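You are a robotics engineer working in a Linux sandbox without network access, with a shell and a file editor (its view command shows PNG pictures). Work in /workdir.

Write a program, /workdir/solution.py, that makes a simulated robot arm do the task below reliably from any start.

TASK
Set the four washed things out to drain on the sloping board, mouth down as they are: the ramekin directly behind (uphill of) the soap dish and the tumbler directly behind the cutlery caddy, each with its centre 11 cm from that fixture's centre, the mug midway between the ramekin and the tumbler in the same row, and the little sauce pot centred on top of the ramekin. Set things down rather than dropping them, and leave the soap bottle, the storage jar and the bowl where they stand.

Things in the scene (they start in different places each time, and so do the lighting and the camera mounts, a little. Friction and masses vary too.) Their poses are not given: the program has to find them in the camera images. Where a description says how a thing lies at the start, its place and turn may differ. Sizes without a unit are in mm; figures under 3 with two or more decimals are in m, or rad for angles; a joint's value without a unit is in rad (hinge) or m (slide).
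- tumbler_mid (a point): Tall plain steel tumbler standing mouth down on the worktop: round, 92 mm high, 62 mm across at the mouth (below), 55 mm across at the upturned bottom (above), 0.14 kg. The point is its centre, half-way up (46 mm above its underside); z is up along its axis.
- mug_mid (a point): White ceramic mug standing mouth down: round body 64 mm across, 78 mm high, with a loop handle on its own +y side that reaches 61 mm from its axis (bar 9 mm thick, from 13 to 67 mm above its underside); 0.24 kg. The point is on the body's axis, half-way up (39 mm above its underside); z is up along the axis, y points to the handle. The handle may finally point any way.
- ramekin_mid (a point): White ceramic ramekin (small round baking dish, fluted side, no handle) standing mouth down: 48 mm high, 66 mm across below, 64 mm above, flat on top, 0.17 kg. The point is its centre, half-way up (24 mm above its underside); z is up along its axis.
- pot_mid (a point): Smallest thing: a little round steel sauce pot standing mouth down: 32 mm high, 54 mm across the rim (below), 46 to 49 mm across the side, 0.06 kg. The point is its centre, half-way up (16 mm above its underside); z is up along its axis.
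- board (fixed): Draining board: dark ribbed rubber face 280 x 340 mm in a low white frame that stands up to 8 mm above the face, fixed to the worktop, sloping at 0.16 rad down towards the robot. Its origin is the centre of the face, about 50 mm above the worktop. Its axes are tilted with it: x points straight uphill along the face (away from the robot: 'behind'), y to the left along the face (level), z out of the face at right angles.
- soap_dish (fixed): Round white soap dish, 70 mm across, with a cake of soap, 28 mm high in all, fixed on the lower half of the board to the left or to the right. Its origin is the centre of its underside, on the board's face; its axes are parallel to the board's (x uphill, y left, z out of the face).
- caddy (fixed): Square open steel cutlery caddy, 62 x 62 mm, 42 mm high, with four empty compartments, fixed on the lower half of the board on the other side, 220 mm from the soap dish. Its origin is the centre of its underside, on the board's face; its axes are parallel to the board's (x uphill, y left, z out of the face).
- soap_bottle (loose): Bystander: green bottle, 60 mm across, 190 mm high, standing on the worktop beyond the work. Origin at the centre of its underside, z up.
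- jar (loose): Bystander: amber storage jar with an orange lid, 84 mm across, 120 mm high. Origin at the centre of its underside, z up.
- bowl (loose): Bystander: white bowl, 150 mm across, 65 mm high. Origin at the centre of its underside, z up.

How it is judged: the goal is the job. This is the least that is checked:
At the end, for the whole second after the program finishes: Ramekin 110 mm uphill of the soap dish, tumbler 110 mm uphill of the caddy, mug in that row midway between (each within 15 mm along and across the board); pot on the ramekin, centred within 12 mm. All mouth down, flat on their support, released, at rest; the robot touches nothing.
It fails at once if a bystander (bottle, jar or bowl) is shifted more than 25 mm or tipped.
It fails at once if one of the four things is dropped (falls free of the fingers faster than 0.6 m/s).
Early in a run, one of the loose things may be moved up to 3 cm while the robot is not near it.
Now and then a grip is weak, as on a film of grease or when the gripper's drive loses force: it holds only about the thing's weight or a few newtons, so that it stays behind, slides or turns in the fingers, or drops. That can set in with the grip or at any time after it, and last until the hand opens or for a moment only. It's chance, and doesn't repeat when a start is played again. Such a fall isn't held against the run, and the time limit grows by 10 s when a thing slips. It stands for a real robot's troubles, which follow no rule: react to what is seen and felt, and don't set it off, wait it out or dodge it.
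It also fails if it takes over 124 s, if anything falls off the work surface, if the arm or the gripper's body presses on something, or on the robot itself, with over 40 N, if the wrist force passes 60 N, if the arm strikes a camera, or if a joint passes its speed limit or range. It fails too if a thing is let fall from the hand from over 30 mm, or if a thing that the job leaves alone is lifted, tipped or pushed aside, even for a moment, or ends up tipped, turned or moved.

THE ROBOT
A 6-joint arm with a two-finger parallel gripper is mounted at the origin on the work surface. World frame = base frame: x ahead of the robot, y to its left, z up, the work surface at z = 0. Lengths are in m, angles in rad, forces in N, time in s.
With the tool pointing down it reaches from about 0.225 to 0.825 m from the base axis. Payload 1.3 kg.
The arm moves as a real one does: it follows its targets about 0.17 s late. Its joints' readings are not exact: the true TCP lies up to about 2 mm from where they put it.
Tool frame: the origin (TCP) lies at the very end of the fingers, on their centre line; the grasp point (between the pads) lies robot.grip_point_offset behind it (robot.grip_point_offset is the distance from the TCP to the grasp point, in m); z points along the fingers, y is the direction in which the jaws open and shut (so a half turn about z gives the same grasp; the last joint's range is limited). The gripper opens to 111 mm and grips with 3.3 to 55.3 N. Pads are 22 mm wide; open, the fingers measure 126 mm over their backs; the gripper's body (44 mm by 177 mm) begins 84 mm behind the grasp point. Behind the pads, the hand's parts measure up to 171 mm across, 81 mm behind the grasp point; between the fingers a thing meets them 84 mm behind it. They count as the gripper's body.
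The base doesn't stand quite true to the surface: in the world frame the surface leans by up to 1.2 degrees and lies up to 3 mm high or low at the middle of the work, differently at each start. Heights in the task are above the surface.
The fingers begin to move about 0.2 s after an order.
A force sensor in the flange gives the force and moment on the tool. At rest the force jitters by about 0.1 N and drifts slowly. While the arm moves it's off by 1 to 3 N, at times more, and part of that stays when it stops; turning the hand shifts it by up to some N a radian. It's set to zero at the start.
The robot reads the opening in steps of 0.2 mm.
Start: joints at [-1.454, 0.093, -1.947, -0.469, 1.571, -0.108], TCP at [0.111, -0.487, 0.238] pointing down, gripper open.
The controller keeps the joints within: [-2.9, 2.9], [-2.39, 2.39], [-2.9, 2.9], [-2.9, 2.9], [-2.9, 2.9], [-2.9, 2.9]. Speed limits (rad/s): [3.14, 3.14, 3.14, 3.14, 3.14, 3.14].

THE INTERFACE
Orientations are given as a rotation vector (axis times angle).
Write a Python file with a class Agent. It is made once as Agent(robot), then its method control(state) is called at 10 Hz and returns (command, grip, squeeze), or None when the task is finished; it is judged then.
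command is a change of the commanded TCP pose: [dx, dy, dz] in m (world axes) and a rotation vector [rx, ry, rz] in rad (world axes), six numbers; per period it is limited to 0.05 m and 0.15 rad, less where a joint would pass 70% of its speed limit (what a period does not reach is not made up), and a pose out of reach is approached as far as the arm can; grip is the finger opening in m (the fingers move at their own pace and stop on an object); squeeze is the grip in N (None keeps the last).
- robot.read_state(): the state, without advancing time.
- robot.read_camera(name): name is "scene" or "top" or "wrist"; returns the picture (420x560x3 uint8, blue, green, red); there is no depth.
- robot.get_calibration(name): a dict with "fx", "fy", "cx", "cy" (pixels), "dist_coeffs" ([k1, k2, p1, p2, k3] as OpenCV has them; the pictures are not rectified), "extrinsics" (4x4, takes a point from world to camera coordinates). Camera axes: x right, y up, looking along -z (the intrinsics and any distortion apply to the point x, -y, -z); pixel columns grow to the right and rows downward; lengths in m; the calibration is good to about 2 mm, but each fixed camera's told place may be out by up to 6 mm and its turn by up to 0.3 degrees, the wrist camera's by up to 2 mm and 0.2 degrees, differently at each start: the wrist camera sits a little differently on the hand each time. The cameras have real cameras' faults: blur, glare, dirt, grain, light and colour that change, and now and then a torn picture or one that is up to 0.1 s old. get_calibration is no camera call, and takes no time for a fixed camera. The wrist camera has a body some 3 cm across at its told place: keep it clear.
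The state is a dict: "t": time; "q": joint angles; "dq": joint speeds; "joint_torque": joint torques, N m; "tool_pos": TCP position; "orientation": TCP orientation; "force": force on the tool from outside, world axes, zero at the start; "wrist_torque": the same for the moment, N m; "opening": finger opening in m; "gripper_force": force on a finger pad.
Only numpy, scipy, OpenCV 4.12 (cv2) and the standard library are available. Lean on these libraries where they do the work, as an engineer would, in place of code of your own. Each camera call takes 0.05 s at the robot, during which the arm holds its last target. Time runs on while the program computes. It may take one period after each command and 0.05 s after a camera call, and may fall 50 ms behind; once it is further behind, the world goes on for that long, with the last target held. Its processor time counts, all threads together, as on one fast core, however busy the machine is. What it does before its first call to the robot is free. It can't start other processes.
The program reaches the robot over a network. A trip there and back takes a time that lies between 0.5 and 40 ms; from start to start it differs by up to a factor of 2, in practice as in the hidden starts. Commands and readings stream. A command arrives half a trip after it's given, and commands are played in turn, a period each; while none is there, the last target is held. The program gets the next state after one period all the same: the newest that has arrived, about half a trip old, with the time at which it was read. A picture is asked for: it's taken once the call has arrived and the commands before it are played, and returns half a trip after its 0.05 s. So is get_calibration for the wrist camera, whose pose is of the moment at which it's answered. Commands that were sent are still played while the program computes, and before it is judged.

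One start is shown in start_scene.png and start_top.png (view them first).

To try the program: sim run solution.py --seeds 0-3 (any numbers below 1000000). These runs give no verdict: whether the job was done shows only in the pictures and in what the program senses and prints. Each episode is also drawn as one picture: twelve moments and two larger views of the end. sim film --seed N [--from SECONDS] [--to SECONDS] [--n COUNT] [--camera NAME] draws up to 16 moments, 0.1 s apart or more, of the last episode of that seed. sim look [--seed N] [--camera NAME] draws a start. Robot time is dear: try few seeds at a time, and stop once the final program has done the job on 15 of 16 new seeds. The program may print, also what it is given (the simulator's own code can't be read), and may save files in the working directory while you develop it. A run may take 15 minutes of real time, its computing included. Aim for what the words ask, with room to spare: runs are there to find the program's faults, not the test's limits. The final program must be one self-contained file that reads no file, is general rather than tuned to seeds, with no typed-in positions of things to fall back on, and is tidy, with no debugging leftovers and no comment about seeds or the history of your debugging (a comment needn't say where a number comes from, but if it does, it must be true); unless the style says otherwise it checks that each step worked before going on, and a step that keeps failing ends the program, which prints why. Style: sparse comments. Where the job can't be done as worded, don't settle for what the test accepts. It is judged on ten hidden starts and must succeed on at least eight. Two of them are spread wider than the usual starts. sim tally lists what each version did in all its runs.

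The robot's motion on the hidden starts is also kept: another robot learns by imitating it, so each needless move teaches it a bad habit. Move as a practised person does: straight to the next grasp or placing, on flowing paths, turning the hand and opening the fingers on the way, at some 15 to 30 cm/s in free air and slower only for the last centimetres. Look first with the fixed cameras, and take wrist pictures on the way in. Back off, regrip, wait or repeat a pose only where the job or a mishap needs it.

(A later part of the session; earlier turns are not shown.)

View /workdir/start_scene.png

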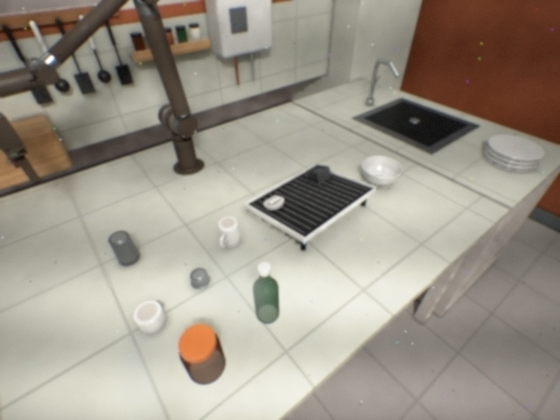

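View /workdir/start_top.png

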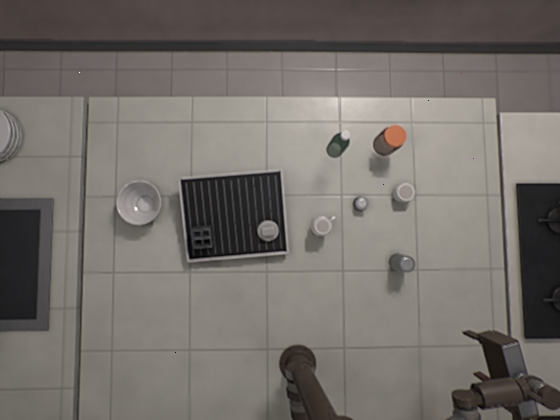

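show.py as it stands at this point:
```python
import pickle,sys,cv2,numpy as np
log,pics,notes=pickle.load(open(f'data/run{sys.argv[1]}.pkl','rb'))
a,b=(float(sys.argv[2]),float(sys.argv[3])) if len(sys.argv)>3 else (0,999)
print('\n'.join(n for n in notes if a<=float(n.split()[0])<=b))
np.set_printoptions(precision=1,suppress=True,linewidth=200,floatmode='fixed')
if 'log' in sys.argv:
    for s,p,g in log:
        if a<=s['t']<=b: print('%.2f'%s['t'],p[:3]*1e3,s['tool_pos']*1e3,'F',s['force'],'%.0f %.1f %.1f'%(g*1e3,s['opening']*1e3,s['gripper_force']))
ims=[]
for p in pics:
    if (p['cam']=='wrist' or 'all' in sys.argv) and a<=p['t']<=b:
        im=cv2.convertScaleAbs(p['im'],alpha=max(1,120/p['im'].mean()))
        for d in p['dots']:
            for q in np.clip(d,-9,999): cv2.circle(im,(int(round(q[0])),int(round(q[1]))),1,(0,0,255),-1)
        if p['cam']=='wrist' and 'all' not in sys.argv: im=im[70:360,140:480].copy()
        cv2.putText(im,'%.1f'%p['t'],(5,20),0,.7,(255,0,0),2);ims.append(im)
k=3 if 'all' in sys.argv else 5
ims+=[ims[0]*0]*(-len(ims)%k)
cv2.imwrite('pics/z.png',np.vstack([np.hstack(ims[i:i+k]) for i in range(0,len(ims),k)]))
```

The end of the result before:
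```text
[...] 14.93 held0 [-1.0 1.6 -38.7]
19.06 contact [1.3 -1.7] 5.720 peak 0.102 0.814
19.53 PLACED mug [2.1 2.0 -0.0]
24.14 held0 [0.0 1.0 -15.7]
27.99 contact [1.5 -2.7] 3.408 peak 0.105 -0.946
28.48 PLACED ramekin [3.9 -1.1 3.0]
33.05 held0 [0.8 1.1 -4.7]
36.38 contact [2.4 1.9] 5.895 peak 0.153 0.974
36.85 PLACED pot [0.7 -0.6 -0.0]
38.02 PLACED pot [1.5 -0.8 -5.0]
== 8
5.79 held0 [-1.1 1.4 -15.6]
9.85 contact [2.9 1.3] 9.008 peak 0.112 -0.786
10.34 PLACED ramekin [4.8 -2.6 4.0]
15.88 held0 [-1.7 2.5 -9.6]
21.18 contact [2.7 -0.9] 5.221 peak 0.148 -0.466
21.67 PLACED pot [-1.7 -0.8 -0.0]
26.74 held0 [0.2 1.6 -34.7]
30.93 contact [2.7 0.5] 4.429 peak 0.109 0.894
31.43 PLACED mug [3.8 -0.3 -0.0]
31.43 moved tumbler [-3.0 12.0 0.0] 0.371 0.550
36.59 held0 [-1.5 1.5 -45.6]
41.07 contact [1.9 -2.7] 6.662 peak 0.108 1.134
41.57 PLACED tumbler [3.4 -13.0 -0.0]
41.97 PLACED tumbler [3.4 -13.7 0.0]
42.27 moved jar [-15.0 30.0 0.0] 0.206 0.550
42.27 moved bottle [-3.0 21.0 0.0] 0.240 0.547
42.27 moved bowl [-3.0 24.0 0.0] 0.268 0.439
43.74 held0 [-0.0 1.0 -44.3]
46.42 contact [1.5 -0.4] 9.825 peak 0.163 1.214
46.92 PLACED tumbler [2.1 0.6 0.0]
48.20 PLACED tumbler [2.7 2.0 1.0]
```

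```bash
cd /workdir; python3 show.py 8 9 49 | grep -E "board|moved"; python3 show.py 8 39 44 all >/dev/null; cp pics/z.png pics/z2.png; python3 show.py 6 31 44 log | awk '$1<34.5 || $1>39.5'
```

View /workdir/pics/z2.png

View /workdir/pics/z.png

```text
9.28 board [559.0 229.2 47.5 106.8] [-1.2 1.8 -0.4 1.1] 0.271
10.34 board [559.0 228.4 46.6 106.3] [0.0 -0.8 -0.9 -0.5] 0.208
20.07 board [558.1 229.7 48.0 106.3] [-0.9 0.5 0.5 -0.5] 0.594
20.48 board [558.8 230.0 47.8 106.7] [0.7 0.3 -0.2 0.3] 0.438
21.67 board [557.6 229.1 47.3 106.5] [-1.2 -0.8 -0.5 -0.1] 0.365
29.93 board [556.8 229.2 46.9 106.6] [-0.8 0.1 -0.4 0.1] 0.604
30.43 board [557.3 228.2 46.2 105.9] [0.4 -1.0 -0.7 -0.6] 0.583
31.43 board [556.4 231.6 46.6 107.2] [-0.9 3.3 0.4 1.3] 0.521
31.43 moved tumbler [-3.0 12.0 0.0] 0.371 0.550
39.88 board [557.5 231.7 48.1 95.7] [1.1 0.1 1.6 -11.5] 0.604
40.37 board [557.4 231.9 46.9 103.2] [-0.1 0.2 -1.2 7.4] 0.427
41.57 board [555.2 246.0 46.6 106.6] [-2.1 14.1 -0.3 3.4] 0.365
41.97 board [555.4 246.3 46.4 105.1] [0.2 0.4 -0.1 -1.5] 0.375
42.27 moved jar [-15.0 30.0 0.0] 0.206 0.550
42.27 moved bottle [-3.0 21.0 0.0] 0.240 0.547
42.27 moved bowl [-3.0 24.0 0.0] 0.268 0.439
44.62 board [555.6 247.4 46.8 102.1] [0.2 1.1 0.4 -3.0] 0.500
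45.82 board [554.4 259.0 46.9 104.7] [-1.2 11.6 0.0 2.5] 0.396
46.92 board [553.9 254.9 46.6 107.6] [-1.7 7.5 -0.3 5.4] 0.333
48.20 board [556.0 245.6 46.8 104.0] [0.4 -1.9 0.0 1.8] 0.542
31.93 closed 0.047 29.946 [0.3 -0.7 0.6] 0.574
32.01 sight pot [351.9 -417.9 1.9] d [-0.4 0.1 1.0] 0.488
32.01 held0 [-0.1 0.3 -7.6]
32.69 held pot [0.9 1.3 -21.6] 0.463 0.301
33.39 MISHAP it slid in the fingers
34.17 seek pot [350.2 -414.8 3.0] 0.703
34.34 sight pot [350.4 -414.6 3.6] d [0.2 0.2 2.0] 0.719
40.35 held pot [-3.4 -0.7 -11.6] 0.446 0.446
40.35 board [575.5 212.7 48.2 -54.9] [0.4 -2.5 -4.5 4.4] 0.573
40.83 held pot [-3.4 -0.7 -11.6] 0.478 0.478
40.83 board [579.4 213.1 36.7 -56.1] [3.9 0.4 -11.5 -1.2] 0.510
41.13 contact [5.6 14.7] 9.695 peak 0.182 0.576
41.62 board [579.2 213.5 36.7 -56.7] [-0.2 0.4 -0.0 -0.6] 0.479
41.62 sight pot [626.6 326.3 97.0] d [-6.4 -1.7 5.0] 0.417
41.62 PLACED pot [-1.4 1.0 5.0]
42.77 board [575.8 214.0 48.4 -56.4] [-3.5 0.5 11.7 0.2] 0.531
42.77 sight pot [627.8 327.8 103.3] d [2.1 1.6 -1.0] 0.486
42.77 PLACED pot [0.7 2.6 -1.0]
31.05 [ 351.9 -417.4   11.3] [ 353.2 -420.0   28.3] F [-6.5 -3.1 -0.8] 88 88.1 0.0
31.15 [ 351.9 -417.4    9.4] [ 353.2 -420.0   23.3] F [-5.1 -5.0 -0.3] 88 88.1 0.0
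31.25 [ 351.9 -417.4    8.9] [ 352.6 -418.8   17.0] F [-6.4 -3.4 -0.6] 88 88.1 0.0
31.35 [ 351.9 -417.4    8.9] [ 352.3 -418.4   12.9] F [-6.6 -2.7 -0.6] 0 88.1 0.0
31.45 [ 351.9 -417.4    8.9] [ 352.2 -418.3   10.8] F [-6.3 -2.9 -0.2] 0 88.1 0.0
31.63 [ 351.9 -417.4    8.9] [ 352.2 -418.1    9.7] F [-6.7 -3.6 -0.5] 0 84.5 0.0
31.73 [ 351.9 -417.4    8.9] [ 352.2 -418.1    9.6] F [-7.2 -3.6 -0.7] 0 70.7 0.0
31.83 [ 351.9 -417.4    8.9] [ 352.2 -418.0    9.5] F [-7.1 -3.3 -1.3] 0 55.1 0.0
31.93 [ 351.9 -417.4    9.1] [ 352.2 -418.0    9.5] F [-7.0 -3.5 -1.0] 0 47.3 29.9
32.11 [ 351.9 -417.4   10.5] [ 352.3 -418.1    9.6] F [-7.1 -3.6  1.1] 0 47.9 5.7
32.21 [ 351.9 -417.4   14.9] [ 352.3 -418.1    9.6] F [-6.8 -3.8  0.2] 0 48.2 3.4
32.31 [ 351.9 -417.4   23.5] [ 352.3 -418.1    9.6] F [-7.1 -3.3  0.3] 0 48.2 3.4
32.41 [ 352.1 -416.8   34.9] [ 351.7 -417.3    9.2] F [-5.7 -4.0  0.7] 0 48.2 3.4
32.51 [ 353.2 -413.7   46.8] [ 350.7 -415.8   12.5] F [-6.0 -3.5 -1.3] 0 47.9 3.4
32.61 [ 353.1 -413.8   46.5] [ 350.2 -415.1   21.6] F [-6.1 -3.7 -0.6] 0 46.8 3.4
32.79 [ 353.1 -414.0   45.0] [ 352.5 -414.2   41.9] F [-5.2 -2.8 -0.7] 0 16.5 0.0
32.89 [ 352.8 -414.7   40.5] [ 352.8 -413.6   45.0] F [-6.3 -2.9 -1.4] 0 2.0 0.0
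32.99 [ 352.4 -415.8   33.4] [ 353.0 -413.6   45.5] F [-6.1 -3.4 -1.7] 0 0.4 0.0
33.09 [ 352.1 -416.7   27.0] [ 353.0 -414.0   45.6] F [-6.0 -3.0 -1.4] 0 0.4 0.0
33.19 [ 351.9 -417.2   23.8] [ 354.4 -415.9   43.6] F [-7.0 -2.8 -0.1] 0 0.4 0.0
33.29 [ 351.9 -417.4   22.9] [ 354.7 -416.3   36.6] F [-6.1 -3.2  0.4] 0 0.4 0.0
33.39 [ 356.6 -419.2   54.5] [ 356.8 -419.4   34.5] F [-7.4 -1.2 10.5] 72 0.4 5.4
33.49 [ 356.6 -419.2   54.5] [ 358.4 -421.8   34.5] F [-7.5 -0.4 15.7] 72 0.4 8.2
33.59 [ 356.6 -419.2   54.5] [ 356.0 -418.6   35.0] F [-7.1 -4.0 -1.9] 72 0.4 0.0
33.69 [ 356.6 -419.2   54.5] [ 357.6 -417.8   44.8] F [-6.2 -3.6  0.9] 72 5.8 0.0
33.79 [ 356.6 -419.2   54.5] [ 357.4 -418.1   49.8] F [-6.1 -3.3 -0.5] 72 20.3 0.0
33.89 [ 356.6 -419.2   54.5] [ 355.3 -419.5   51.8] F [-5.7 -3.9 -0.7] 72 35.9 0.0
33.99 [ 356.6 -419.2   54.5] [ 356.0 -419.5   53.2] F [-6.2 -2.4 -0.5] 72 51.7 0.0
34.09 [ 356.7 -418.9   53.7] [ 356.0 -419.8   54.0] F [-5.4 -3.4 -0.9] 88 67.1 0.0
34.44 [ 356.4 -418.7   51.3] [ 356.6 -419.9   54.9] F [-5.1 -3.1 -1.2] 88 72.0 0.0
39.57 [575.7 208.6 183.5] [547.8 142.1 192.0] F [-5.5 -3.6 -1.7] 0 47.3 29.9
39.67 [584.2 232.0 181.0] [556.0 165.8 191.0] F [-5.4 -3.5 -2.4] 0 47.3 29.9
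39.77 [592.7 255.4 178.4] [564.3 189.4 189.3] F [-6.1 -4.1 -2.3] 0 47.3 29.9
39.87 [601.0 278.2 175.0] [572.5 212.9 187.2] F [-7.4 -3.8 -1.5] 0 47.3 29.9
39.97 [608.6 298.9 169.7] [580.8 236.5 184.8] F [-5.9 -3.2 -2.2] 0 47.3 29.9
40.07 [614.5 314.3 162.3] [588.9 260.2 182.1] F [-5.7 -4.0 -1.3] 0 47.3 29.9
40.17 [618.3 322.5 154.0] [596.2 283.7 178.4] F [-6.3 -4.0 -1.2] 0 47.3 29.9
40.27 [620.9 325.1 142.7] [601.6 306.3 172.9] F [-5.9 -2.3 -0.4] 0 47.3 29.9
40.45 [622.5 325.5 133.8] [609.4 324.6 158.9] F [-6.9 -2.9 -1.9] 0 47.3 29.9
40.55 [623.7 325.4 126.0] [615.7 325.9 154.1] F [-4.9 -3.3 -0.7] 0 47.3 29.9
40.65 [624.8 325.4 119.5] [618.4 327.0 143.5] F [-5.5 -3.2 -1.8] 0 47.3 29.9
40.75 [626.8 325.3 106.7] [620.8 327.4 134.4] F [-6.5 -3.6 -2.7] 0 47.3 29.9
40.93 [627.7 325.2 101.5] [624.4 327.1 123.2] F [-6.5 -4.0 -1.6] 0 47.3 29.9
41.03 [628.1 325.2  98.9] [627.4 327.1 119.1] F [-5.8 -3.6 -1.7] 0 47.3 29.9
41.13 [625.8 325.3 113.3] [630.6 327.7 115.0] F [-9.1 -4.4  7.8] 72 47.3 30.2
41.23 [625.8 325.3 113.3] [633.4 329.0 115.4] F [-10.2  -5.2  13.9] 72 47.3 30.4
41.33 [625.8 325.3 113.3] [633.4 329.0 115.4] F [-5.2 -2.7  9.4] 72 47.3 30.3
41.43 [625.8 325.3 113.3] [628.9 326.3 110.0] F [-6.7 -3.9 -1.4] 72 52.6 0.0
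41.53 [625.7 325.3 113.6] [628.6 325.5 110.4] F [-4.1 -2.8  0.0] 72 66.7 0.0
41.80 [625.4 325.3 115.5] [626.8 325.3 112.0] F [-5.7 -3.0 -1.0] 72 72.0 0.0
41.90 [624.4 325.4 121.5] [626.6 325.0 112.9] F [-5.4 -3.9 -1.8] 72 72.0 0.0
42.00 [622.6 325.5 133.3] [626.0 325.1 114.0] F [-6.3 -3.4 -2.0] 72 72.0 0.0
42.10 [620.0 325.7 148.9] [625.4 324.4 117.0] F [-6.3 -3.4 -1.2] 72 72.0 0.0
42.20 [617.5 325.8 164.7] [623.5 323.8 123.2] F [-5.0 -3.8 -2.7] 72 72.0 0.0
42.30 [615.5 325.9 177.0] [620.6 322.3 133.2] F [-5.7 -3.3 -2.0] 72 72.0 0.0
42.40 [614.4 326.0 183.7] [619.3 321.7 148.2] F [-5.3 -3.5 -1.7] 72 72.0 0.0
42.50 [614.1 326.0 185.9] [617.7 322.0 163.5] F [-5.7 -3.6 -1.6] 72 72.0 0.0
42.60 [614.0 326.0 186.3] [616.3 322.6 175.1] F [-5.7 -3.6 -1.1] 72 72.0 0.0
42.70 [614.0 326.0 186.3] [615.4 323.7 182.1] F [-5.0 -3.3 -1.7] 72 72.0 0.0
```

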